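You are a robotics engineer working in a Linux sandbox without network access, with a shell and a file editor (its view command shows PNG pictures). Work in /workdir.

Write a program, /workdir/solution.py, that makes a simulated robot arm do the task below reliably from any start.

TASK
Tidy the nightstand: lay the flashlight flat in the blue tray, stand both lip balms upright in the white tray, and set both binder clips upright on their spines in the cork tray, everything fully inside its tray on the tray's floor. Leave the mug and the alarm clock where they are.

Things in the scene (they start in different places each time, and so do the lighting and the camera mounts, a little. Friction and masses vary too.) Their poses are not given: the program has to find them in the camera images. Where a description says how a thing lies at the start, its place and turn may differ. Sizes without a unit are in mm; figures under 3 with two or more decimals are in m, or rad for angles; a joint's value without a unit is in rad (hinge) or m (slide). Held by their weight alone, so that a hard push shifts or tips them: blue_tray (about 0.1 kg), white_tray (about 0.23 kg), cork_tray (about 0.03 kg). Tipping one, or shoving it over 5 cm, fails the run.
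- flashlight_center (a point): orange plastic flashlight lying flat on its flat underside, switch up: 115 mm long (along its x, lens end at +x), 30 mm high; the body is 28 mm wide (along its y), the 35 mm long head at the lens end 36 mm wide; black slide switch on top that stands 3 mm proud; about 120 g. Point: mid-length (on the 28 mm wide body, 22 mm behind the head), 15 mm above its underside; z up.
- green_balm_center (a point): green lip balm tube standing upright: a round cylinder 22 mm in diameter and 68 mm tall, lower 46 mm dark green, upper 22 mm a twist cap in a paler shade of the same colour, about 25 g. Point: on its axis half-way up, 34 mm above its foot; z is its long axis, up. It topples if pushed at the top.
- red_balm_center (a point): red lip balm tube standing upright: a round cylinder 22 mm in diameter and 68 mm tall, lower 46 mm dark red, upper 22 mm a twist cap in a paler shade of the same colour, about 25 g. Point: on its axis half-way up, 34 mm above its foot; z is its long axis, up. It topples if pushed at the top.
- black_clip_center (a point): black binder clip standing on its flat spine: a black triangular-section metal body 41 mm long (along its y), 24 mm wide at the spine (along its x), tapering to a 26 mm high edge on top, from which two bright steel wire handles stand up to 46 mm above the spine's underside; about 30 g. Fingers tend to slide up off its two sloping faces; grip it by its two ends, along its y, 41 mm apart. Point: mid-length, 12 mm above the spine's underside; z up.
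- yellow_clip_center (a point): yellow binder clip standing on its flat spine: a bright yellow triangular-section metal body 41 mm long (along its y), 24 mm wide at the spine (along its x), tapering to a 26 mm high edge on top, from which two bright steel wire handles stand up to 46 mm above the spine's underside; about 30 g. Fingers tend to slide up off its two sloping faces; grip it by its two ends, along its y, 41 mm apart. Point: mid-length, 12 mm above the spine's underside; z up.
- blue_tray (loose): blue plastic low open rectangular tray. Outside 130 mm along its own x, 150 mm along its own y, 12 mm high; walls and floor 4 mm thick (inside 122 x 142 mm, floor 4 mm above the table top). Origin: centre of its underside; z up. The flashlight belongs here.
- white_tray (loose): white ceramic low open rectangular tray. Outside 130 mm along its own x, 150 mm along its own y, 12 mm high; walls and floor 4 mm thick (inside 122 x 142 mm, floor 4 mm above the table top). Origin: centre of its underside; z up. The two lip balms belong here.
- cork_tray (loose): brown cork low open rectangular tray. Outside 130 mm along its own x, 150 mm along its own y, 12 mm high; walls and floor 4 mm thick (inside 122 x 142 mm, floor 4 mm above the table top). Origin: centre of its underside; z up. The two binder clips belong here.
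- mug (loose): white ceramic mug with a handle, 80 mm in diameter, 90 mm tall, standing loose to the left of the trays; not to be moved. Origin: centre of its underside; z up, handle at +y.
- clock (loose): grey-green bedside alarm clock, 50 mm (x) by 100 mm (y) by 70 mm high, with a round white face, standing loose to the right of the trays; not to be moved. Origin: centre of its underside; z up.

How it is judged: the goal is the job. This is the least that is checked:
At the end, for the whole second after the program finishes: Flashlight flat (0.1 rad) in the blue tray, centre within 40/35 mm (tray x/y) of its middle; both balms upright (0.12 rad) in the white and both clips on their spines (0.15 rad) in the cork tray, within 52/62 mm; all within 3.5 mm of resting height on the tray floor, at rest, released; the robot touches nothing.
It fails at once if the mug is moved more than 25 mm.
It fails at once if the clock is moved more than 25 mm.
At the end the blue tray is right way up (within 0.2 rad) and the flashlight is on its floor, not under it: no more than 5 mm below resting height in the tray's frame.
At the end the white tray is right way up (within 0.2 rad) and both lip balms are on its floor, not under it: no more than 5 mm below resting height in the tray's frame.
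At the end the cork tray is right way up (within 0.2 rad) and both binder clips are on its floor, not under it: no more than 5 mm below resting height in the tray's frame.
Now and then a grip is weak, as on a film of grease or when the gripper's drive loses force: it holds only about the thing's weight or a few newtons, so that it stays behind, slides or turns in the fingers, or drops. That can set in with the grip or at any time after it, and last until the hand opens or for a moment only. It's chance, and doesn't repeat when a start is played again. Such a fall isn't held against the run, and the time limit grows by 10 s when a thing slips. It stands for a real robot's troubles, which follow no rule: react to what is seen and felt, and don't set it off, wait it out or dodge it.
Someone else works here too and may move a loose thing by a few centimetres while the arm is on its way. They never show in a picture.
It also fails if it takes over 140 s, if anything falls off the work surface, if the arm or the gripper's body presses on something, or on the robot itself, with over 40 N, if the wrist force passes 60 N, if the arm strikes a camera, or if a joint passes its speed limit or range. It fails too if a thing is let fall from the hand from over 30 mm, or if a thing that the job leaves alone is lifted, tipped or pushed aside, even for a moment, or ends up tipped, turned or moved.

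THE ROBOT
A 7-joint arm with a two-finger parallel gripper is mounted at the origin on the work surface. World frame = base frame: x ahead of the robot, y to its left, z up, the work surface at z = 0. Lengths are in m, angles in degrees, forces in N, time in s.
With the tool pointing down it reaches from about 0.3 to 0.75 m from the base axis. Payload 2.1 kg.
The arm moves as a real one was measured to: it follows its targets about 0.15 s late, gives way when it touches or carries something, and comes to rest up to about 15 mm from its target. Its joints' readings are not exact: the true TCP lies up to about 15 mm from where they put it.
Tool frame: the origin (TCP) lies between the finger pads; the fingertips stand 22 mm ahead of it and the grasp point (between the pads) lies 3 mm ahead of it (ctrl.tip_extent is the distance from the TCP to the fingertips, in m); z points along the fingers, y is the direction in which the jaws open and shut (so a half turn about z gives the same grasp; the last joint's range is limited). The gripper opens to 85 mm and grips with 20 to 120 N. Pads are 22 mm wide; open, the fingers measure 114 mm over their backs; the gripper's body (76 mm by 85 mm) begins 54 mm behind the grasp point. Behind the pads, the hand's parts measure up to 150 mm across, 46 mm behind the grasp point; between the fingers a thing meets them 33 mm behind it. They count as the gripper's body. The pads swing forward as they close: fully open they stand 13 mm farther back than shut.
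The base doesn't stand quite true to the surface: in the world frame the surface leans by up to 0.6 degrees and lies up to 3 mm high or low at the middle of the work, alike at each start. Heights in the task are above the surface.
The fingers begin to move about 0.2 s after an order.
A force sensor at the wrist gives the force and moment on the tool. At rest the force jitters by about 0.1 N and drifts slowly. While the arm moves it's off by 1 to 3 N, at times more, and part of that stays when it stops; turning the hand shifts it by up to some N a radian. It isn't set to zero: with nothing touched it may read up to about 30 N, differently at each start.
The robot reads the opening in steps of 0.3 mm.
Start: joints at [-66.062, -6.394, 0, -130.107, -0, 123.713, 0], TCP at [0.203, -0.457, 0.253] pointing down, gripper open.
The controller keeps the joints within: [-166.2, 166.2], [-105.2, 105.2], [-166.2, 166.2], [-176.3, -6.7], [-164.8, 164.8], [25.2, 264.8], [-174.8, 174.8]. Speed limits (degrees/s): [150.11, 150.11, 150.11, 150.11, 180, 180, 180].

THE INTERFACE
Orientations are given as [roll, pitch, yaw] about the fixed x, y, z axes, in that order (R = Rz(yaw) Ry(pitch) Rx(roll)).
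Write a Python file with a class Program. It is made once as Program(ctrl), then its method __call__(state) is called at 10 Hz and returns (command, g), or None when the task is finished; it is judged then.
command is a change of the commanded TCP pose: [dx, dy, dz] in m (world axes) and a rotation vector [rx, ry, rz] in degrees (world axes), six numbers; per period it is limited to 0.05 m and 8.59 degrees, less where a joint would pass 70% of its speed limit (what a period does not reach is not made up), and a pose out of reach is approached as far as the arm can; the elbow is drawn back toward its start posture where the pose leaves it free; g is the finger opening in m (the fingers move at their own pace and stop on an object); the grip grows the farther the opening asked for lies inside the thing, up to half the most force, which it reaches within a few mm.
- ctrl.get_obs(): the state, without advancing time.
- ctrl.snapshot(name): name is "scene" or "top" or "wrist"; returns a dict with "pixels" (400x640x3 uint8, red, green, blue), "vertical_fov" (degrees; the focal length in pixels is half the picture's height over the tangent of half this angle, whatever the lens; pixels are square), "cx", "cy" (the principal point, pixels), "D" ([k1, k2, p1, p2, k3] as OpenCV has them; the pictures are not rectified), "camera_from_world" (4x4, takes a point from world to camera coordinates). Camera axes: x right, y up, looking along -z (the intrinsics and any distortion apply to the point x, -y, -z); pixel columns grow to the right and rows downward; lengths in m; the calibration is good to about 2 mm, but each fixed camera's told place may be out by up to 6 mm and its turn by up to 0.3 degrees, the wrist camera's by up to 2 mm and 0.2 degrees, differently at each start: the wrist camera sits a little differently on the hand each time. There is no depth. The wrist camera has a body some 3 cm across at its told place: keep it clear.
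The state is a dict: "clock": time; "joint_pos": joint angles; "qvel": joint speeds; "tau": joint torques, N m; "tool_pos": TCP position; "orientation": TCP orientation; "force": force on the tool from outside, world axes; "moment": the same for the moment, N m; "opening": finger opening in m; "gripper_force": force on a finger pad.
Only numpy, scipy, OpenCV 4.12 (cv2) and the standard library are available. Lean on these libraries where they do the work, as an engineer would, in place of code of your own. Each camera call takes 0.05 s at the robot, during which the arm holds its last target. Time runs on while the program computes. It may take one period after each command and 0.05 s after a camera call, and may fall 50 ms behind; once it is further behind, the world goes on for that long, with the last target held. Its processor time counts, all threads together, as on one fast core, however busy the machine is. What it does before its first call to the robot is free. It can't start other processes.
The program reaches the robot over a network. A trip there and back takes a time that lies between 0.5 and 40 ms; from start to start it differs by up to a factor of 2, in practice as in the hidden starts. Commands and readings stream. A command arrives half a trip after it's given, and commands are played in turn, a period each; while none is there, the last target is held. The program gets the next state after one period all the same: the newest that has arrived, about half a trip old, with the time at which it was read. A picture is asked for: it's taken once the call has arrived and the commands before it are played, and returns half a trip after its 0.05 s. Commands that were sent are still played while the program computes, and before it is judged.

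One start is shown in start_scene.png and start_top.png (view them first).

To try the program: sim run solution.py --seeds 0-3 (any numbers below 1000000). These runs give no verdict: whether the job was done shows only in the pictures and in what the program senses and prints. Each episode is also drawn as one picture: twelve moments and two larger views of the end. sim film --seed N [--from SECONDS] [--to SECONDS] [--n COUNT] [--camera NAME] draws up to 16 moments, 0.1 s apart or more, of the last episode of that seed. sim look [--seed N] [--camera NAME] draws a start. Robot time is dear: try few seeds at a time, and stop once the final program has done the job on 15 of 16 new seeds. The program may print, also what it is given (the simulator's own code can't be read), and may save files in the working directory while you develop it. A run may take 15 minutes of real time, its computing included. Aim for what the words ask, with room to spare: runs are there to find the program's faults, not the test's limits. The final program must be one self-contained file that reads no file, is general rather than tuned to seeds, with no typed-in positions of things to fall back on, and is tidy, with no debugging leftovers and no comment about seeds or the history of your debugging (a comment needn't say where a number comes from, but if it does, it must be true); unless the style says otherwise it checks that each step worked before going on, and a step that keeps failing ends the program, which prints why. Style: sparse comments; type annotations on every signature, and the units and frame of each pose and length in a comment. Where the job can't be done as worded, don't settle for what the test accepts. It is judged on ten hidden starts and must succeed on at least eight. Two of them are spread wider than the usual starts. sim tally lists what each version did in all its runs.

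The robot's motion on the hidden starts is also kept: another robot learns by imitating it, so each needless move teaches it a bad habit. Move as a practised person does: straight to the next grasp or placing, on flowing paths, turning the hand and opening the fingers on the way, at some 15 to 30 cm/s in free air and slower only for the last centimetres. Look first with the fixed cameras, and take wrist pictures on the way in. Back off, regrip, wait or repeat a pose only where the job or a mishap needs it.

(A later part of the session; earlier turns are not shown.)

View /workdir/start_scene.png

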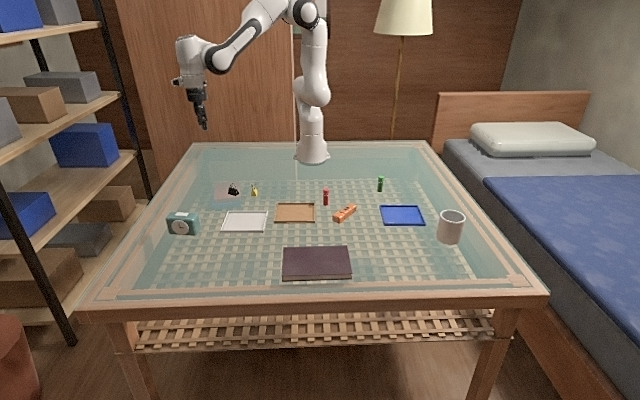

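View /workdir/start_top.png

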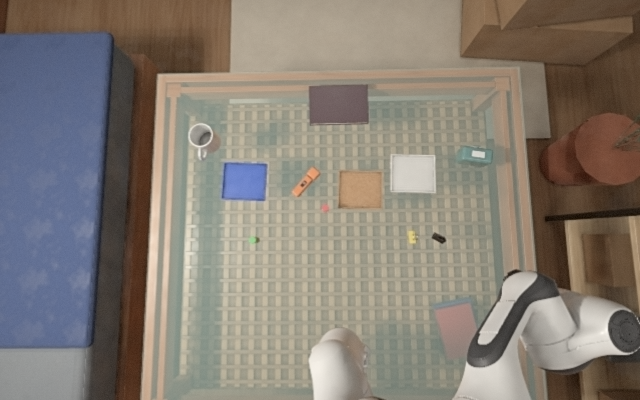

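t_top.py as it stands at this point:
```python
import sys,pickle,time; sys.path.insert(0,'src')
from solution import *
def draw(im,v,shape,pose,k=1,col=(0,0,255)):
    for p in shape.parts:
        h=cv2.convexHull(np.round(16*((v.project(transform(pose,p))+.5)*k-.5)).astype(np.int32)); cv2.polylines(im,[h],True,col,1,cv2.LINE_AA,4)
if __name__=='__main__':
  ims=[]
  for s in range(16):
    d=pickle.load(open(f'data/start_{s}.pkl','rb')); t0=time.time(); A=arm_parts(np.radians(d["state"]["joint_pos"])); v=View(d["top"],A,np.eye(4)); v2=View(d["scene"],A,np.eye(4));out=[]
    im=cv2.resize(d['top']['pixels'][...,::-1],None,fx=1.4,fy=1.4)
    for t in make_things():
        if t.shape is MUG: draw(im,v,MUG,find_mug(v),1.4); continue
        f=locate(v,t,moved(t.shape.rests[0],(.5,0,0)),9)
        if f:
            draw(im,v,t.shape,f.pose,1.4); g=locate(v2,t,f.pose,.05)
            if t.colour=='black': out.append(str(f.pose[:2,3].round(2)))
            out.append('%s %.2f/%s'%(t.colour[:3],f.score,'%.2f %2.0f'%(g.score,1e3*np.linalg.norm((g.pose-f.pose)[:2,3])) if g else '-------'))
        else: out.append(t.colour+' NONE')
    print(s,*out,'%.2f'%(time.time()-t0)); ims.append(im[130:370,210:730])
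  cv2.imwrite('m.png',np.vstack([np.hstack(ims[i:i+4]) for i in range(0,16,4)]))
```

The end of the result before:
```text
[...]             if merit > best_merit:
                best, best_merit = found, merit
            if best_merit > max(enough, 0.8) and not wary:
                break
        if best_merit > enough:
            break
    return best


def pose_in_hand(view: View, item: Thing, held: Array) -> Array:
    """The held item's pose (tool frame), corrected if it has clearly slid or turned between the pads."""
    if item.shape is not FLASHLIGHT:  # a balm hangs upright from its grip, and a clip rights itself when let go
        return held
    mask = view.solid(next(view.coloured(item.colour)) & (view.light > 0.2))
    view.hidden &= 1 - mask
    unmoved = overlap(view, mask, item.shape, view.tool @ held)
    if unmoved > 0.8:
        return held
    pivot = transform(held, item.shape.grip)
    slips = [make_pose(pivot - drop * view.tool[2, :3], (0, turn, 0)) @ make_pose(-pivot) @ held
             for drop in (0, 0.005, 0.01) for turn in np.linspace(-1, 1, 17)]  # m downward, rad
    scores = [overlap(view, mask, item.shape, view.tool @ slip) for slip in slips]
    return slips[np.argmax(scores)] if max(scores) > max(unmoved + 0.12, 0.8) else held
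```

```bash
cd /workdir; cat > t_h.py <<'E'
from t_top import *
A=np.radians(np.arange(0,360,5))
for s in range(48):
    d=pickle.load(open(f'data/start_{s}.pkl','rb'));v=View(d['top'],[],np.eye(4));m=find_mug(v)
    poses=[make_pose(m[:3,3],a*UP) for a in A]
    top=np.linspace((0,0.048,0.07),(0,0.062,0.07),6)
    def rd(im,dx): return np.array([sample(im,v.project(transform(p,top+(dx,0,0)))[None]).mean() for p in poses])
    B=np.log(v.rgb[...,2]+4);W=0.5*v.redness-v.yellowness
    out=[]
    for im in (B,W,B+3*W):
        out.append(np.degrees(A[np.argmax(rd(im,0))]))
        out.append(np.degrees(A[np.argmax(rd(im,0)-np.maximum(rd(im,.012),rd(im,-.012)))]))
        out.append(np.degrees(A[np.argmax(2*rd(im,0)-np.maximum(rd(im,.012),rd(im,-.012)))]))
    print(s,np.round(out).astype(int))
E
python3 t_h.py
```

```bash
cd /workdir; sed -n 486,860p solution.py
```

```bash
cd /workdir; sed -n '861,$p' solution.py
```

```text
0 [ 55  55  55 140  55  55  55  55  55]
1 [305  55  60  60  60  60  60  60  60]
2 [ 75  75  75  80 100 100  80  75  75]
3 [ 95  95  95 110 150 110  95  95  95]
4 [70 90 70 70 70 70 70 90 70]
5 [65 65 65 70 70 70 65 65 65]
6 [110 110 110 125 120 120 110 110 110]
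7 [ 95  95  95 100 295 100  95  95  95]
8 [45 45 45 45 45 45 45 45 45]
9 [55 55 55 55 55 55 55 55 55]
10 [70 70 70 70 70 70 70 70 70]
11 [70 65 65 70 70 70 70 65 65]
12 [75 75 75 80 80 80 75 75 75]
13 [275 275 275 110 275 110 105 110 110]
14 [270 270 270  80 270  80  80 270 270]
15 [ 65  65  65  70 145  65  65  65  65]
16 [ 60  60  60 135 135 135  60  60  60]
17 [100  95  95 115 285 115 100  95  95]
18 [55 55 55 55 55 55 55 55 55]
19 [ 85 270  85 105 105 105  85 270  85]
20 [70 70 70 70 70 70 70 70 70]
21 [ 70  70  70  70 150  70  70  70  70]
22 [90 90 90 90 90 90 90 90 90]
23 [ 90  85  90  90 315  90  90  85  90]
24 [ 65  65  65 145 145 145  65  65  65]
25 [105 105 105 315 105 105 105 105 105]
26 [ 65  65  65 160  65  65  65  65  65]
27 [65 65 65 65 65 65 65 65 65]
28 [ 95  95  95 115 115 115  95  95  95]
29 [ 75  75  75 175  80 175  80  75  75]
30 [85 85 85 85 85 85 85 85 85]
31 [65 65 65 70 70 70 65 65 65]
32 [80 80 80 80 80 80 80 80 80]
33 [85 85 85 85 85 85 85 85 85]
34 [85 85 85 90 90 90 85 85 85]
35 [45 45 45 45 45 45 45 45 45]
36 [55 55 55 55 55 55 55 55 55]
37 [40 45 45 45 45 45 40 45 45]
38 [295 295 295  90 295  90 295 295 295]
39 [75 75 75 75 75 75 75 75 75]
40 [40 40 40 40 45 45 40 40 40]
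41 [50 50 50 50 50 50 50 50 50]
42 [65 85 85 65 85 85 65 85 85]
43 [70 90 90 70 90 70 70 90 90]
44 [85 85 85 85 85 85 85 85 85]
45 [65 65 65 70 65 65 65 65 65]
46 [ 80 105  80  85 105  85  85  80  80]
47 [ 70  70  70 130 130 130  70  70  70]
```

```text


# ---------------------------------------------------------------- the robot's body

# Modified Denavit-Hartenberg rows: a (m), d (m), alpha (rad).
LINKS = ((0, 0.333, 0), (0, 0, -QUARTER), (0, 0.316, QUARTER), (0.0825, 0, QUARTER),
         (-0.0825, 0.384, -QUARTER), (0, 0, QUARTER), (0.088, 0, QUARTER))
JOINT_RANGE = np.radians([(-166.2, 166.2), (-105.2, 105.2), (-166.2, 166.2), (-176.3, -6.7),
                          (-164.8, 164.8), (25.2, 264.8), (-174.8, 174.8)])
TOOL_LENGTH = 0.2584  # last joint's frame to TCP, m
FRICTION_LAG = np.radians([0, 0, 0, 0, 0.6, 0.7, 1.2])  # how far each moving joint trails its target
PERIOD = 0.1
LAG = 0.31  # from giving a command to reading its result
LINK_POSES = [make_pose(rotvec=(alpha, 0, 0)) @ make_pose((a, 0, d)) for a, d, alpha in LINKS]


def joint_frames(joints: Array) -> Array:
    steps = [link @ make_pose(rotvec=(0, 0, angle)) for link, angle in zip(LINK_POSES, joints)]
    return np.array(list(itertools.accumulate(steps, np.matmul)))


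def arm_parts(joints: Array) -> list[Array]:
    """Convex parts (world points, m) that cover the arm down to the wrist."""
    frames = joint_frames(joints)
    knots = [np.zeros(3), *frames[[0, 2, 3, 4, 6], :3, 3], transform(frames[6], 0.12 * UP)]
    ball = box(*[(-0.085, 0.085)] * 3, fillet=0.085)
    return [np.vstack([ball + start, ball + end]) for start, end in itertools.pairwise(knots)]


def fingertip(opening: float) -> float:
    """How far the fingertips stand ahead of the TCP (m)."""
    return 0.022 - 0.013 * (opening / 0.085) ** 3


def hand_parts(opening: float) -> list[Array]:
    """Convex parts (tool frame, m) that cover the hand in the wrist picture."""
    tip, half = fingertip(opening), opening / 2
    finger = [box((-0.013, 0.013), (half - 0.0025, half + 0.011), (-0.02, tip + 0.001)),
              box((-0.017, 0.017), (half - 0.002, half + 0.034), (-0.05, tip - 0.04)),
              np.vstack([box((-0.02, 0.02), (half - 0.002,), (tip - 0.043,)),
                         box((-0.02, 0.02), (0.004, 0.07), (-0.062,))])]
    return [box((-0.014, 0.02), (-0.075, 0.075), (-0.08, -0.054)), *finger, *(p * (1, -1, 1) for p in finger)]


def hand_points(opening: float) -> Array:
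    """Points (tool frame, m) on the fingers, their links, the gripper's body, the camera and the wrist."""
    tip, half = fingertip(opening), opening / 2
    side = np.vstack([box((-0.011, 0, 0.011), (half, half + 0.006, half + 0.012), (tip,)),
                      box((-0.012, 0, 0.012), (half, half + 0.0145), (tip - 0.015, tip - 0.03)),
                      box((-0.014, 0, 0.014), (half + 0.022, half + 0.033), (tip - 0.042,)),
                      box((-0.02, 0.02), (0.006, half / 2, half, half + 0.014), (tip - 0.046,)),
                      box((-0.014, 0, 0.014), (0.058 + 0.4 * half,), (-0.043, -0.07)),
                      box((-0.038, -0.025, 0.025, 0.038), (0.007, 0.02, 0.032, 0.043), (-0.051,))])
    return np.vstack([side, side * (1, -1, 1), box((-0.087, -0.05), (-0.037, 0), (-0.14, -0.1)),
                      cylinder(0.06, (-0.16,))])


def tool_pose(place: Array) -> Array:
    """The tool's pose (world) at a place."""
    return make_pose(place[:3], place[3] * UP) @ np.diag([1.0, -1, -1, 1]) @ make_pose(rotvec=(0, place[4], 0))


def tool_place(pose: Array) -> Array:
    """The inverse of tool_pose, with the yaw taken within half a turn of the TCP's bearing from the base."""
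    bearing = np.arctan2(pose[1, 3], pose[0, 3])
    yaw = bearing + wrap(np.arctan2(pose[0, 1], -pose[1, 1]) - bearing)
    return np.r_[pose[:3, 3], yaw, np.arctan2(pose[2, 0], -pose[2, 2])]


def twist(start: Array, end: Array) -> Array:
    """Shift (m) and rotation vector (rad) from one pose to another, world axes."""
    return np.r_[end[:3, 3] - start[:3, 3], Rotation.from_matrix(end[:3, :3] @ start[:3, :3].T).as_rotvec()]


def kinematics(joints: Array) -> tuple[Array, Array]:
    """The tool's pose and Jacobian (world axes)."""
    frames = joint_frames(joints)
    tool = frames[6] @ make_pose(TOOL_LENGTH * UP)
    axes = frames[:, :3, 2]
    return tool, np.hstack([np.cross(axes, tool[:3, 3] - frames[:, :3, 3]), axes]).T


def off_base(path: Array) -> Array:
    """The path of places, bowed outward where it would pass too near the base."""
    radius = np.linalg.norm(path[:, :2], axis=1, keepdims=True)
    return np.c_[path[:, :2] * np.maximum(1, min(0.36, radius[[0, -1]].min()) / radius), path[:, 2:]]


def reachable(joints: Array, start: Array, goal: Array) -> bool:
    """Whether the joints stay in range, and away from fast swings, from one place to another."""
    shares = np.clip(np.arange(-1, 14) / 12, 0, 1)  # the first two steps catch up with `start`
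    for share, place in zip(shares, off_base(start + shares[:, None] * (goal - start))):
        tool, jacobian = kinematics(joints)
        elbow_pull = -0.5 * joints * np.eye(7)[2]
        step = elbow_pull + np.linalg.pinv(jacobian) @ (twist(tool, tool_pose(place)) - jacobian @ elbow_pull)
        joints = joints + step
        margin = min((joints - JOINT_RANGE[:, 0]).min(), (JOINT_RANGE[:, 1] - joints).min())
        if share and (np.abs(step[:6]).max() > 0.5 or margin < 0.2 * share):
            return False
    return bool(joints[3] < -0.75)  # the elbow stays bent


class Arm:
    """Makes the measured tool pose follow a stream of places, despite the arm's sag and friction."""

    def __init__(self, state: State) -> None:
        self.sense(state)
        self.place = tool_place(self.pose)
        self.opening = 0.085  # asked for, m
        self.commanded = self.pose  # the controller's target, world
        self.trim = np.zeros(6)  # twist added to the wanted pose, world axes
        self.friction_side = np.zeros(7)
        self.history = [np.r_[self.clock - 1, self.place, self.trim]]

    def sense(self, state: State) -> None:
        self.state, self.clock = state, state["clock"]
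        self.joints = np.radians(state["joint_pos"])
        rotation = Rotation.from_euler("xyz", state["orientation"], degrees=True)
        self.pose = make_pose(state["tool_pos"], rotation.as_rotvec())

    def past(self, age: float) -> Array:
        """The place and trim that were commanded `age` seconds ago."""
        times, *columns = np.array(self.history[-8:]).T
        return np.array([np.interp(self.clock - age, times, column) for column in columns])

    def command(self, place: Array | None = None, touching: bool = False) -> Command:
        place = self.place if place is None else place
        if not touching:
            due = self.past(LAG)
            travel = np.abs(self.past(LAG - PERIOD) - self.past(LAG + PERIOD))
            level, turn = np.hypot(*travel[:2]) / 0.01, travel[3:5].sum() / 0.05
            gain = 0.4 / (1 + np.array([level, level, travel[2] / 0.012, turn, turn, turn]) ** 2)
            self.trim += gain * (due[5:] + twist(self.pose, tool_pose(due[:5])) - self.trim)
        jacobian = kinematics(self.joints)[1]
        inverse = np.linalg.pinv(jacobian)
        joint_step = inverse @ twist(tool_pose(self.place), tool_pose(place))
        self.friction_side = np.clip(self.friction_side + np.clip(joint_step / 0.008, -1, 1), -1, 1)
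        lead = self.trim + jacobian @ (FRICTION_LAG * self.friction_side)
        wanted = make_pose(rotvec=lead[3:]) @ tool_pose(place)
        wanted[:3, 3] = place[:3] + lead[:3]
        step = twist(self.commanded, wanted)
        step /= max(1, np.linalg.norm(step[:3]) / 0.04, np.linalg.norm(step[3:]) / 0.148,
                    np.abs(inverse @ step).max() / 0.16)  # within the controller's limits, so none of it is lost
        position = self.commanded[:3, 3] + step[:3]
        self.commanded = make_pose(rotvec=step[3:]) @ self.commanded
        self.commanded[:3, 3] = position
        self.place = place.copy()
        self.history.append(np.r_[self.clock, place, self.trim])
        return np.r_[step[:3], np.degrees(step[3:])], self.opening


# ---------------------------------------------------------------- planning

ROOM = 0.012  # wanted between the hand and a thing it should not touch, m
STRAIGHT = 0.048  # length of the straight run into and out of a grasp or placing, m


class Mishap(Exception):
    """A step did not work."""


class OutOfReach(Mishap):
    pass


class WeakGrip(Mishap):
    """The item has been let go where it stood, and is still between the fingers."""


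def clearance(points: Array, things: Sequence[Thing]) -> Array:
    """Each cloud's (n x m x 3, world) least distance from the things, taken as upright prisms, in m."""
    least = np.ones(len(points))
    for thing in things:
        outline = thing.outline()
        centre, size, angle = cv2.minAreaRect(outline[:, :2].astype(np.float32))
        if np.linalg.norm(points[:, 0, :2] - centre, axis=1).min() > 0.3:
            continue
        rounding = size[0] / 2 if thing.upright() and not thing.shape.symmetry else 0.0
        local = (points[..., :2] - centre) @ make_pose(rotvec=np.radians(angle) * UP)[:2, :2]
        x, y = np.moveaxis(np.abs(local) - np.array(size) / 2 + rounding, -1, 0)
        beside = np.hypot(x.clip(0), y.clip(0)) + np.maximum(x, y).clip(max=0) - rounding
        if thing.shape is TRAY:
            beside = np.abs(beside + 0.002) - 0.002  # only its walls
        gaps = np.maximum(beside, points[..., 2] - outline[:, 2].max()).min(1)
        least = np.minimum(least, gaps - 0.006 * (thing.shape in (CLOCK, MUG, HANDLE)))  # a wider berth for these
    return least


def clouds(places: Sequence[Array], points: Array) -> Array:
    return np.array([transform(tool_pose(place), points) for place in places])


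def choose(arm: Arm, options: Array, near: Array, room: Array, extra_cost: ArrayLike = 0.0) -> tuple[Array, float]:
    """The reachable place that has room and needs the least motion from `near`, and its room (m)."""
    wrist = np.abs(options[:, 3] - np.arctan2(options[:, 1], options[:, 0]))
    cost = (np.abs(options[:, 3] - near[3]) + 8 * np.linalg.norm(options[:, :2] - near[:2], axis=1)
            + 0.25 * wrist + 2 * (wrist - 1.7).clip(0)
            + 400 * (ROOM - room).clip(0) + 25 * (2 * ROOM - room).clip(0) + extra_cost)
    for index in np.argsort(cost):
        if reachable(arm.joints, arm.place, options[index]):
            return options[index], float(room[index])
    raise OutOfReach("it is out of reach")


def grasp_place(item: Thing, yaw: float, pitch: float) -> Array:
    """The place that takes the item as deep between the pads as the surface under it allows."""
    axis = tool_pose(np.array([0, 0, 0, yaw, pitch]))[:3, 2]
    grip = transform(item.pose, item.shape.grip)
    tip_height = item.underside() + (0.007 if item.upright() else 0.003) + 0.011 * abs(np.sin(pitch))
    back = max(0.003, fingertip(item.shape.width) + (grip[2] - tip_height) / axis[2])
    return tool_place(tool_pose(np.r_[grip - back * axis, yaw, pitch]))


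def open_width(item: Thing, room: float = 1.0) -> float:
    """The finger opening (m) for going around the item; it is narrower where `room` (m) is short."""
    return item.shape.width + 0.016 + 2 * float(np.clip(room - ROOM - 0.003, 0, 0.005))


def plan_grasp(arm: Arm, item: Thing, others: Sequence[Thing], near: Array) -> tuple[Array, float]:
    """A toppled item is taken with the hand pitched by half its fall, and set down pitched the other way."""
    if item.upright() and not item.shape.symmetry:
        yaws = near[3] + np.radians(np.arange(-90, 91, 15))
    else:
        yaws = tool_place(item.pose)[3] + np.array([0, np.pi])
    sizes = np.array(item.shape.leans if item.upright() else item.shape.leans[:1])
    options, leans = [], []
    for yaw, lean in itertools.product(yaws, np.r_[0, sizes, -sizes]):
        fall = np.arctan2(item.pose[:2, 2] @ (np.cos(yaw), np.sin(yaw)), item.pose[2, 2])
        options.append(grasp_place(item, yaw, lean - fall / 2))
        leans.append(abs(lean))
    room = clearance(clouds(options, hand_points(open_width(item, 0))), others)
    return choose(arm, np.array(options), near, room, 5 * np.array(leans) + (np.array(leans) > 0))


def plan_placing(arm: Arm, item: Thing, held: Array, others: Sequence[Thing], near: Array) -> Array:
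    """The place that stands the item, held at pose `held` in the tool frame, in a free slot of its tray."""
    shape, options, spare = item.shape, [], []
    for index, (x, y, yaw) in enumerate(shape.slots):
        slot = item.tray.pose @ moved(shape.rests[0], (x, y, TRAY_FLOOR), yaw)
        turns = np.array([0, np.pi])
        if not shape.symmetry:
            turns = near[3] - tool_place(slot @ np.linalg.inv(held))[3] + np.radians(np.arange(-180, 180, 15))
        options += [tool_place(moved(slot, yaw=turn) @ np.linalg.inv(held)) for turn in turns]
        spare += [index >= shape.usual] * len(turns)
    contents = [other for other in others if other.tray]
    room = np.minimum(clearance(clouds(options, hand_points(open_width(item))), others),
                      clearance(clouds(options, transform(held, shape.points)), contents) - 0.005)
    return choose(arm, np.array(options), near, room, 2.5 * np.array(spare))[0]


def arch(start: Array, goal: Array, height: float, along_fingers: bool) -> Array:
    """Places along a path that leaves straight, sweeps over at `height` (TCP z, m) and comes in straight."""
    legs = []
    for place in (start, goal):
        back = -tool_pose(place)[:3, 2] if along_fingers else UP
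        run = min(STRAIGHT, max(0.0, height - place[2]))
        knee = place[:3] + run * back
        legs.append((place[:3], knee, np.r_[knee[:2] + 0.5 * run * back[:2], max(height, knee[2])]))
    (p0, k0, c0), (p1, k1, c1) = legs
    blend = (c1 - c0) * min(0.5, 0.12 / (np.linalg.norm(c1 - c0) + 1e-9))
    pieces = [(p0, (p0 + k0) / 2, k0), (k0, c0, c0 + blend), (c0 + blend, (c0 + c1) / 2, c1 - blend),
              (c1 - blend, c1, k1), (k1, (k1 + p1) / 2, p1)]
    points = BPoly(np.swapaxes(pieces, 0, 1), np.arange(6))(np.linspace(0, 5, 61))
    along = np.r_[0, np.cumsum(np.linalg.norm(np.diff(points, axis=0), axis=1) + 1e-6)]
    share = np.interp(along, (0.8 * along[12], along[42]), (0, 1))
    share = (share + share ** 2 * (3 - 2 * share)) / 2
    return off_base(np.c_[points, start[3:] + share[:, None] * (goal[3:] - start[3:])])


def plan_path(start: Array, goal: Array, body: Array, others: Sequence[Thing], loaded: bool) -> Array:
    """The lowest arch on which the body (points in the tool frame, m) passes well clear of the others."""
    lowest = max(goal[2], min(start[2], 0.06)) + (0.08 if loaded else 0.095)
    for height in lowest + np.arange(0, 0.121, 0.02):
        path = arch(start, goal, height, not loaded)
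        room = clearance(clouds(path[::2], body), others)
        wanted = np.interp(np.arange(len(room)), (6, 11, 19, 24), (room[0], 0.03, 0.03, room[-1]))
        if (room > wanted.clip(max=0.03) - 0.004).all():
            break
    return path


# ---------------------------------------------------------------- motion

class Glide:
    """Runs along a path of places with a smooth speed, while its end may still be corrected."""

    CRUISE, ACCELERATION = 0.27, 0.6  # m/s, m/s^2
    TURN_RADIUS = 0.22  # m of travel that take as long as a turn of 1 rad

    def __init__(self, path: Array) -> None:
        self.path, self.goal, self.speed = path, path[-1], 0.0
        steps = np.diff(path, axis=0)
        travel = np.linalg.norm(steps[:, :3], axis=1)
        effort = np.maximum(travel, self.TURN_RADIUS * np.linalg.norm(steps[:, 3:], axis=1))
        self.marks = np.r_[0, np.cumsum(effort + 1e-9)]
        self.ahead = travel.sum() - np.r_[0, np.cumsum(travel)]
        self.progress, self.shift = 0.0, np.zeros(5)

    @property
    def remaining(self) -> float:  # along the path, m
        return float(np.interp(self.progress, self.marks, self.ahead))

    @property
    def off_course(self) -> float:
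        """How much of the goal's correction is still to be made, m."""
        return float(np.linalg.norm((self.goal - self.path[-1] - self.shift) * (1, 1, 1, 0.1, 0.1)))

    @property
    def done(self) -> bool:
        return self.progress >= self.marks[-1] and self.off_course < 0.0005

    def advance(self, careful: bool = False) -> Array:
        limit = self.CRUISE
        if self.off_course > 0.006:  # line up before going in
            limit = min(limit, 2.5 * max(0.0, self.remaining - STRAIGHT) + 0.01)
        braking = 0.02 + (1.1 if careful else 2.0) * (self.marks[-1] - self.progress)
        self.speed = min(limit, braking, self.speed + self.ACCELERATION * PERIOD)
        self.progress = min(self.marks[-1], self.progress + self.speed * PERIOD)
        self.shift += (self.goal - self.path[-1] - self.shift) * min(0.6, 0.011 / (self.off_course + 1e-9))
        return self.shift + [np.interp(self.progress, self.marks, column) for column in self.path.T]


class Touch:
    """The upward force on the tool (N) beyond what it read a moment ago."""

    def __init__(self) -> None:
        self.readings: list[float] = []

    def __call__(self, state: State) -> float:
        self.readings.append(state["force"][2])
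        return self.readings[-1] - float(np.median(self.readings[-9:]))


# ---------------------------------------------------------------- the job

FIRM_GRIP = 10.0  # least pad force, N
LOOKOUT = 0.14  # TCP height from which the wrist camera looks around, clear of everything, m


class Program:
    ATTEMPTS = 5

    def __init__(self, ctrl: Any) -> None:
        self.ctrl = ctrl
        self.things = make_things()
        self.items = [thing for thing in self.things if thing.tray]
        self.todo = list(self.items)
        self.failures = dict.fromkeys(self.items, 0)
        self.astray: set[Thing] = set()  # items whose pose is no longer known
        self.released: Thing | None = None  # set down, but not checked yet
        self.disagreement: dict[Thing, Array] = {}  # wrist camera's position minus top camera's, world, m
        self.assumed = {thing: np.zeros(2) for thing in self.things}  # the same, guessed until it is measured
        self.bias = np.zeros(3)  # its median in x and y, and the work surface's z, m
        self.camera_from_tool = np.eye(4)  # tool frame to wrist camera; set from the first picture
        self.surface: list[float] = []  # measured heights of the work surface, world z, m
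        self.chores: list[Callable[[], object]] = []  # picture work left for periods with time to spare
        self.arm = Arm(ctrl.get_obs())
        self.spread = self.arm.opening  # finger opening for letting go, m
        self.steps = self.run()

    def __call__(self, state: State) -> Command | None:
        self.arm.sense(state)
        return next(self.steps, None)

    def run(self) -> Steps:
        try:
            self.survey()
        except Mishap as mishap:
            print(f"Stopping: {mishap}.")
            return
        regrip = None
        while self.todo:
            item = regrip or self.todo[0]
            try:
                if item in self.astray:
```

```text
                    yield from self.search(item)
                elif not regrip:
                    item = self.next_item()
                if regrip or not item.tidy():
                    if not regrip:
                        yield from self.approach(item)
                    held = yield from self.grip(item)
                    yield from self.put(item, held)
                self.todo.remove(item)
                regrip = None
            except Mishap as mishap:
                regrip = item if isinstance(mishap, WeakGrip) else None
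                self.doubt(item, str(mishap), pose_known=item is regrip)
                self.todo.sort(key=lambda other: other is not item)
            if not self.todo:
                yield from self.rise()
            for item, count in self.failures.items():
                if count >= self.ATTEMPTS:
                    print(f"Stopping: the {item.name} could not be put away.")
                    yield from self.rise()
                    return
        print("Everything is in its tray.")

    def doubt(self, item: Thing, reason: str, pose_known: bool = False) -> None:
        self.failures[item] += 1
        print(f"{item.name}: {reason} (try {self.failures[item]} of {self.ATTEMPTS}).")
        if not pose_known:
            self.astray.add(item)
        if item not in self.todo:
            self.todo.append(item)

    # -- seeing

    def others(self, item: Thing) -> list[Thing]:
        return [thing for thing in self.things if thing is not item]

    def snapshot(self, name: str) -> dict[str, Any]:
        shot = self.ctrl.snapshot(name)
        self.arm.sense(self.ctrl.get_obs())
        return shot

    def fixed_view(self, name: str) -> View:
        shot = self.snapshot(name)
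        hand = transform(self.arm.pose, box((-0.06, 0.06), (-0.09, 0.09), (-0.15, 0.04), 0.04))
        return View(shot, [*arm_parts(self.arm.joints), hand], self.arm.pose)

    def wrist_view(self) -> View:
        shot = self.snapshot("wrist")
        tool = np.linalg.inv(shot["camera_from_world"]) @ self.camera_from_tool
        return View(shot, [transform(tool, part) for part in hand_parts(self.arm.state["opening"])], tool)

    def survey(self) -> None:
        """Find everything with the fixed cameras and put the items in the order of least travel."""
        self.camera_from_tool = self.snapshot("wrist")["camera_from_world"] @ self.arm.pose
        missing = list(self.things)
        for name in ("top", "top", "scene"):
            view = self.fixed_view(name)
            for thing in list(missing):
                if thing.shape in (MUG, HANDLE):
                    thing.pose = find_mug(view)
                elif found := locate(view, thing, thing.shape.rests[0], np.inf):
                    thing.pose = found.pose
                else:
                    continue
                missing.remove(thing)
                if thing.shape in (MUG, HANDLE, CLOCK, FLASHLIGHT):  # their dark patches are not a clip
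                    view.hidden |= view.paint([thing.outline()])
            if not missing:
                break
        for thing in missing:
            if thing.shape is not CLOCK:
                raise Mishap(f"the cameras do not show the {thing.name}")
            print("The clock does not show among the things; going on without steering around it.")
            self.things.remove(thing)

        def route_length(order: Sequence[Thing]) -> float:
            stops = [self.arm.pose[:2, 3], *(thing.pose[:2, 3] for item in order for thing in (item, item.tray))]
            return float(np.linalg.norm(np.diff(stops, axis=0), axis=1).sum())

        self.todo = list(min(itertools.permutations(self.items), key=route_length))

    def floor_under(self, thing: Thing) -> float:
        """Height above the work surface (m) of what the thing stands on."""
        spots = [np.linalg.solve(tray.pose, thing.pose)[:2, 3] for tray in self.others(thing) if tray.shape is TRAY]
        return TRAY_FLOOR if (np.abs(spots) < TRAY_INSIDE).all(1).any() else 0.0

    def track(self, view: View, thing: Thing, earlier: list[Sighting]) -> bool:
        """Update the thing's pose from a wrist picture and the earlier sightings on this approach."""
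        found = locate(view, thing, thing.pose, 0.1)
        if not found:
            return False
        if earlier and np.linalg.norm((found.pose - earlier[-1].pose)[:2, 3]) > 0.009:
            earlier.clear()  # it has been moved
        earlier.append(found)
        before, floor = thing.pose, self.floor_under(thing)
        contents = [item for item in self.items if thing.shape is TRAY and item not in self.todo and item.inside(thing)]
        thing.pose = found.pose
        if len(earlier) > 1:
            expected = moved(found.pose, (self.bias[2] + floor - thing.underside()) * UP)
            thing.pose = triangulate(expected, [sighting.edges for sighting in earlier],
                                     0.0011 if self.surface else 0.003)
        for item in contents:
            item.pose = thing.pose @ np.linalg.solve(before, item.pose)
        if thing not in self.disagreement:
            self.disagreement[thing] = (thing.pose - before)[:2, 3] + self.assumed[thing]
            self.rebias()
        return True

    def rebias(self) -> None:
        """Shift what only the fixed cameras have seen by their disagreement with the wrist camera nearby."""
        usual = np.median(list(self.disagreement.values()), axis=0)
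        self.bias = np.r_[usual, np.median(self.surface[-4:] or 0)]
        excess = np.array(list(self.disagreement.values())) - usual
        unmoved = np.linalg.norm(excess, axis=1) < 0.014
        for thing in self.things:
            shift = np.r_[0, 0, self.bias[2] + self.floor_under(thing) - thing.underside()]
            if thing not in self.disagreement:
                distances = np.array([np.linalg.norm((seen.pose - thing.pose)[:2, 3]) for seen in self.disagreement])
                weights = unmoved * np.exp(-(distances / 0.2) ** 2)
                shift[:2] = usual + weights @ excess / (weights.sum() + 0.2) - self.assumed[thing]
                self.assumed[thing] += shift[:2]
            thing.pose = moved(thing.pose, shift)

    def glance_around(self, view: View, target: Thing, held: Thing | None = None) -> None:
        """Queue a look for each neighbour of the target that shows well enough, the nearest first."""
        distances = {thing: np.linalg.norm((thing.pose - target.pose)[:2, 3]) for thing in self.others(target)
                     if thing is not held and thing.shape not in (MUG, HANDLE)}
        radius = 0.18 if len(self.disagreement) > 2 else 0.35  # m
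        for thing in sorted(distances, key=distances.get):
            beside_clock = thing.shape is CLOCK and distances[thing] < 0.15
            if beside_clock or (distances[thing] < radius and view.shows(thing.outline())):
                self.chores.append(partial(self.track, view, thing, []))

    def identify(self, view: View, item: Thing, radius: float) -> bool:
        """Update the item's pose, whichever way it now lies, if it shows within `radius` (m)."""
        spot = np.r_[item.pose[:2, 3], self.bias[2] + self.floor_under(item)]
        guesses = [moved(rest, spot, yaw_between(rest, item.pose)) for rest in item.shape.rests]
        sightings = []
        for guess in guesses:
            if found := locate(view, item, guess, radius, wary=view.close):
                sightings.append(found)
        if sightings:
            item.pose = max(sightings, key=lambda sighting: sighting.score + 0.04 * sighting.pose[2, 2]).pose
            item.pose = moved(item.pose, np.r_[(0, 0) if view.close else self.bias[:2],
                                               self.bias[2] + self.floor_under(item) - item.underside()])
            item.rolled = view.close and item.shape is FLASHLIGHT and markings(view, item.shape, item.pose) < 0.3
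        return bool(sightings)

    def look_back(self) -> None:
        """Take a picture of the item just set down, and queue checks of it and its neighbour in the tray."""
        item, self.released = self.released, None
        if item:
            view = self.wrist_view()
            self.chores += [partial(self.check_tidy, view, other, other is item) for other in self.items
                            if other is item or (other.tray is item.tray and other not in self.todo
                                                 and view.shows(other.outline()))]

    def check_tidy(self, view: View, item: Thing, must_show: bool) -> None:
        expected = item.pose
        in_place = self.track(view, item, []) and np.linalg.norm((item.pose - expected)[:2, 3]) < 0.012
        right_way_up = item.shape is CLIP or markings(view, item.shape, item.pose) > 0.3  # motion blurs a clip's wires
        seen = (in_place and right_way_up) or self.identify(view, item, 0.1)
        if not item.tidy() or (must_show and not seen):
            self.doubt(item, "it does not look right in its tray")

    def search(self, item: Thing) -> Steps:
        """Find an item that is not where it should be, and see from above how it has come to rest."""
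        arm = self.arm
        arm.opening = self.spread
        yield from self.rise()
        arm.opening = open_width(item)
        for _ in range(8):
            if arm.state["opening"] < arm.opening - 0.005:
                yield arm.command()
        for _ in range(8):
            view, before = self.wrist_view(), item.pose
            if self.identify(view, item, 0.25):
                distance = np.linalg.norm(item.pose[:2, 3] - arm.place[:2])
                if distance < (0.1 if view.shows(item.outline()) else 0.025) and abs(arm.place[4]) < 0.1:
                    if np.linalg.norm((item.pose - before)[:3, 3]) < 0.004:
                        self.astray.discard(item)
                        return
                    yield arm.command()
                    continue
            elif not any(self.identify(self.fixed_view(name), item, 0.5) for name in ("top", "scene")):
                bearing = np.arctan2(arm.place[1], arm.place[0])
                bearing -= np.copysign(0.7, bearing)
                yield from self.travel(np.array([0.35 * np.cos(bearing), 0.35 * np.sin(bearing), 0.25, bearing, 0]))
                continue  # the arm is now out of the cameras' way
            yield from self.travel(tool_place(tool_pose(np.r_[item.pose[:2, 3], LOOKOUT, arm.place[3], 0])))
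        raise Mishap("it cannot be found")

    # -- acting

    def next_item(self) -> Thing:
        """The first item on the list that has room for a plain grasp, or else the least crowded."""
        ease = {}
        for item in self.todo:
            if item not in self.astray:
                place, room = plan_grasp(self.arm, item, self.others(item), self.arm.place)
                if room > ROOM and abs(place[4]) < 0.1:
                    return item
                ease[item] = room
        return max(ease, key=ease.get)

    def follow(self, path: Array) -> Steps:
        glide = Glide(path)
        while not glide.done:
            yield self.arm.command(glide.advance())

    def travel(self, goal: Array) -> Steps:
        bearing = np.arctan2(goal[1], goal[0])
        goal[3] = np.clip(goal[3], bearing - 2, bearing + 2)
        goal[:2] *= min(1, 0.75 / np.linalg.norm(goal[:2]))
        yield from self.follow(off_base(np.linspace(self.arm.place, goal, 12)))

    def rise(self) -> Steps:
        start = self.arm.place
        if start[2] < LOOKOUT - 0.005:
            back = -tool_pose(start)[:2, 2] * 1.5 * STRAIGHT
            knee = np.r_[start[:2] + back, min(LOOKOUT, start[2] + 1.5 * STRAIGHT * np.cos(start[4])), start[3:]]
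            yield from self.follow(np.array([start, knee, np.r_[knee[:2], LOOKOUT, start[3], 0]]))
        self.look_back()
        while self.chores:
            self.chores.pop(0)()

    def approach(self, item: Thing) -> Steps:
        """Bring the open fingers around the item, steering by wrist pictures on the way in."""
        arm, others = self.arm, self.others(item)
        goal, room = plan_grasp(arm, item, others, arm.place)
        glide = Glide(plan_path(arm.place, goal, hand_points(open_width(item, room)), others, loaded=False))
        looks = [0.125, 0.065, 0.024 if item.upright() else 0.0]  # distances to go, m
        view, sightings, touch = None, [], Touch()
        while not glide.done:
            if not self.released:
                arm.opening = self.spread = open_width(item, room)
            if view:
                before = item.pose
                if not self.track(view, item, sightings):
                    if len(looks) == 1:
                        raise Mishap("it is not where it was seen")
                elif looks:
                    glide.goal, room = plan_grasp(arm, item, others, glide.goal)
                elif np.linalg.norm((item.pose - before)[:2, 3]) > 0.012:
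                    raise Mishap("it moved away from between the fingers")
                else:
                    turn = wrap(yaw_between(before, item.pose), np.pi) if item.shape.symmetry else 0.0
                    glide.goal = grasp_place(item, glide.goal[3] + turn, glide.goal[4])
                if len(looks) == 2:
                    self.glance_around(view, item)
                view = None
            elif self.released and glide.progress > STRAIGHT + 0.03:
                self.look_back()
            elif looks and glide.remaining < looks[0]:
                looks.pop(0)
                view = self.wrist_view()
            elif self.chores:
                self.chores.pop(0)()
            if touch(arm.state) > 6 and glide.remaining < STRAIGHT:
                if arm.pose[2, 3] > glide.goal[2] + 0.01:
                    raise Mishap("the fingers met something on the way in")
                yield arm.command(np.r_[arm.place[:2], arm.pose[2, 3] + 0.006, arm.place[3:]], touching=True)
                break
            yield arm.command(glide.advance(careful=room < ROOM))

    def grip(self, item: Thing) -> Generator[Command, None, Array]:
        """Close on the item and return its pose in the tool frame."""
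        arm, width = self.arm, item.shape.width
        for _ in range(8):
            if np.linalg.norm(arm.pose[:2, 3] - arm.place[:2]) < 0.002:
                break
            yield arm.command()
        arm.opening = width - 0.008
        previous = np.inf
        for _ in range(10):
            yield arm.command(touching=arm.state["opening"] < width + 0.01)
            if previous - arm.state["opening"] < 0.001 and arm.state["opening"] < width + 0.015:
                break
            previous = arm.state["opening"]
        slack = 0.014 if item.shape is FLASHLIGHT else 0.004  # leaning, it is wider, and drops flat when let go
        if not width - 0.0045 < arm.state["opening"] < width + slack:
            yield from self.release()
            raise Mishap("the fingers did not close on it squarely")
        if arm.state["gripper_force"] < FIRM_GRIP:
            yield from self.release()
            raise WeakGrip("the grip was weak")
        held = np.linalg.solve(arm.pose, item.pose)
        held[1, 3] = 0  # the pads centre it
        return held

    def put(self, item: Thing, held: Array) -> Steps:
        """Carry the item, held at pose `held` in the tool frame, to its tray and set it down by touch."""
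        arm, others, tray, start = self.arm, self.others(item), item.tray, self.arm.place
        self.surface.append(item.underside() - self.floor_under(item))
        hover = np.array([0, 0, 0.004, 0, 0])  # the last bit (m) is felt for
        body = np.vstack([hand_points(item.shape.width), transform(held, item.shape.points)])
        origin = item.pose
        self.rebias()
        goal = plan_placing(arm, item, held, others, start) + hover
        glide = Glide(plan_path(start, goal, body, others, loaded=True))
        looks = [0.115, 0.056, 0.036]  # distances to go, m; the last only if the one before missed the tray
        view, sightings, touch = None, [], Touch()
        while True:
            convincing = np.interp(arm.pose[2, 3] - glide.goal[2], (0.008, 0.03), (2.5, 10))  # N, by height in m
            if touch(arm.state) > convincing and glide.remaining < STRAIGHT:
                break
            item.pose = arm.pose @ held
            if arm.state["opening"] < arm.opening + 0.001:
                raise Mishap("it slipped out of the fingers")
            if arm.state["gripper_force"] < FIRM_GRIP and glide.progress < STRAIGHT:
                item.pose = origin
                yield from self.put_back(start)
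                raise WeakGrip("the grip went weak")
            if view:
                held = pose_in_hand(view, item, held)
                view.hidden |= view.paint([transform(view.tool @ held, 1.2 * part) for part in item.shape.parts])
                if self.track(view, tray, sightings) and len(looks) == 1:
                    looks.clear()
                with suppress(OutOfReach):
                    glide.goal = plan_placing(arm, item, held, others, glide.goal) + hover
                if len(looks) == 2:
                    self.glance_around(view, tray, item)
                view = None
            elif looks and glide.remaining < looks[0]:
                looks.pop(0)
                view = self.wrist_view()
            elif self.chores:
                self.chores.pop(0)()
            if not glide.done:
                yield arm.command(glide.advance(), touching=glide.progress < 0.01 or glide.remaining < 0.004)
            elif arm.place[2] > glide.goal[2] - 0.035:
                yield arm.command(arm.place - (0, 0, 0.002, 0, 0), touching=True)
            else:
                yield from self.release()
                raise Mishap("the tray's floor was not felt")
        landed, rest = arm.pose @ held, item.shape.rests[0]
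        item.pose = moved(rest, (landed - rest)[:3, 3], yaw_between(rest, landed))
        self.spread, item.rolled = open_width(item), False
        yield from self.release()
        self.released = item

    def put_back(self, place: Array) -> Steps:
        arm, touch = self.arm, Touch()
        for step in np.linspace(arm.place, place, 3)[[1, 2, 2, 2, 2]]:
            if touch(arm.state) > 8:
                break
            yield arm.command(step, touching=True)
        yield from self.release()

    def release(self) -> Steps:
        arm, shut = self.arm, self.arm.state["opening"]
        arm.opening = self.spread
        eased = max(arm.place[2], arm.pose[2, 3] - 0.0005)  # TCP z at which the hand stops pressing, m
        yield arm.command(np.r_[arm.place[:2], eased, arm.place[3:]], touching=True)
        for _ in range(10):
            if arm.state["opening"] > min(shut + 0.005, self.spread - 0.002):
                break
            yield arm.command(touching=True)
```

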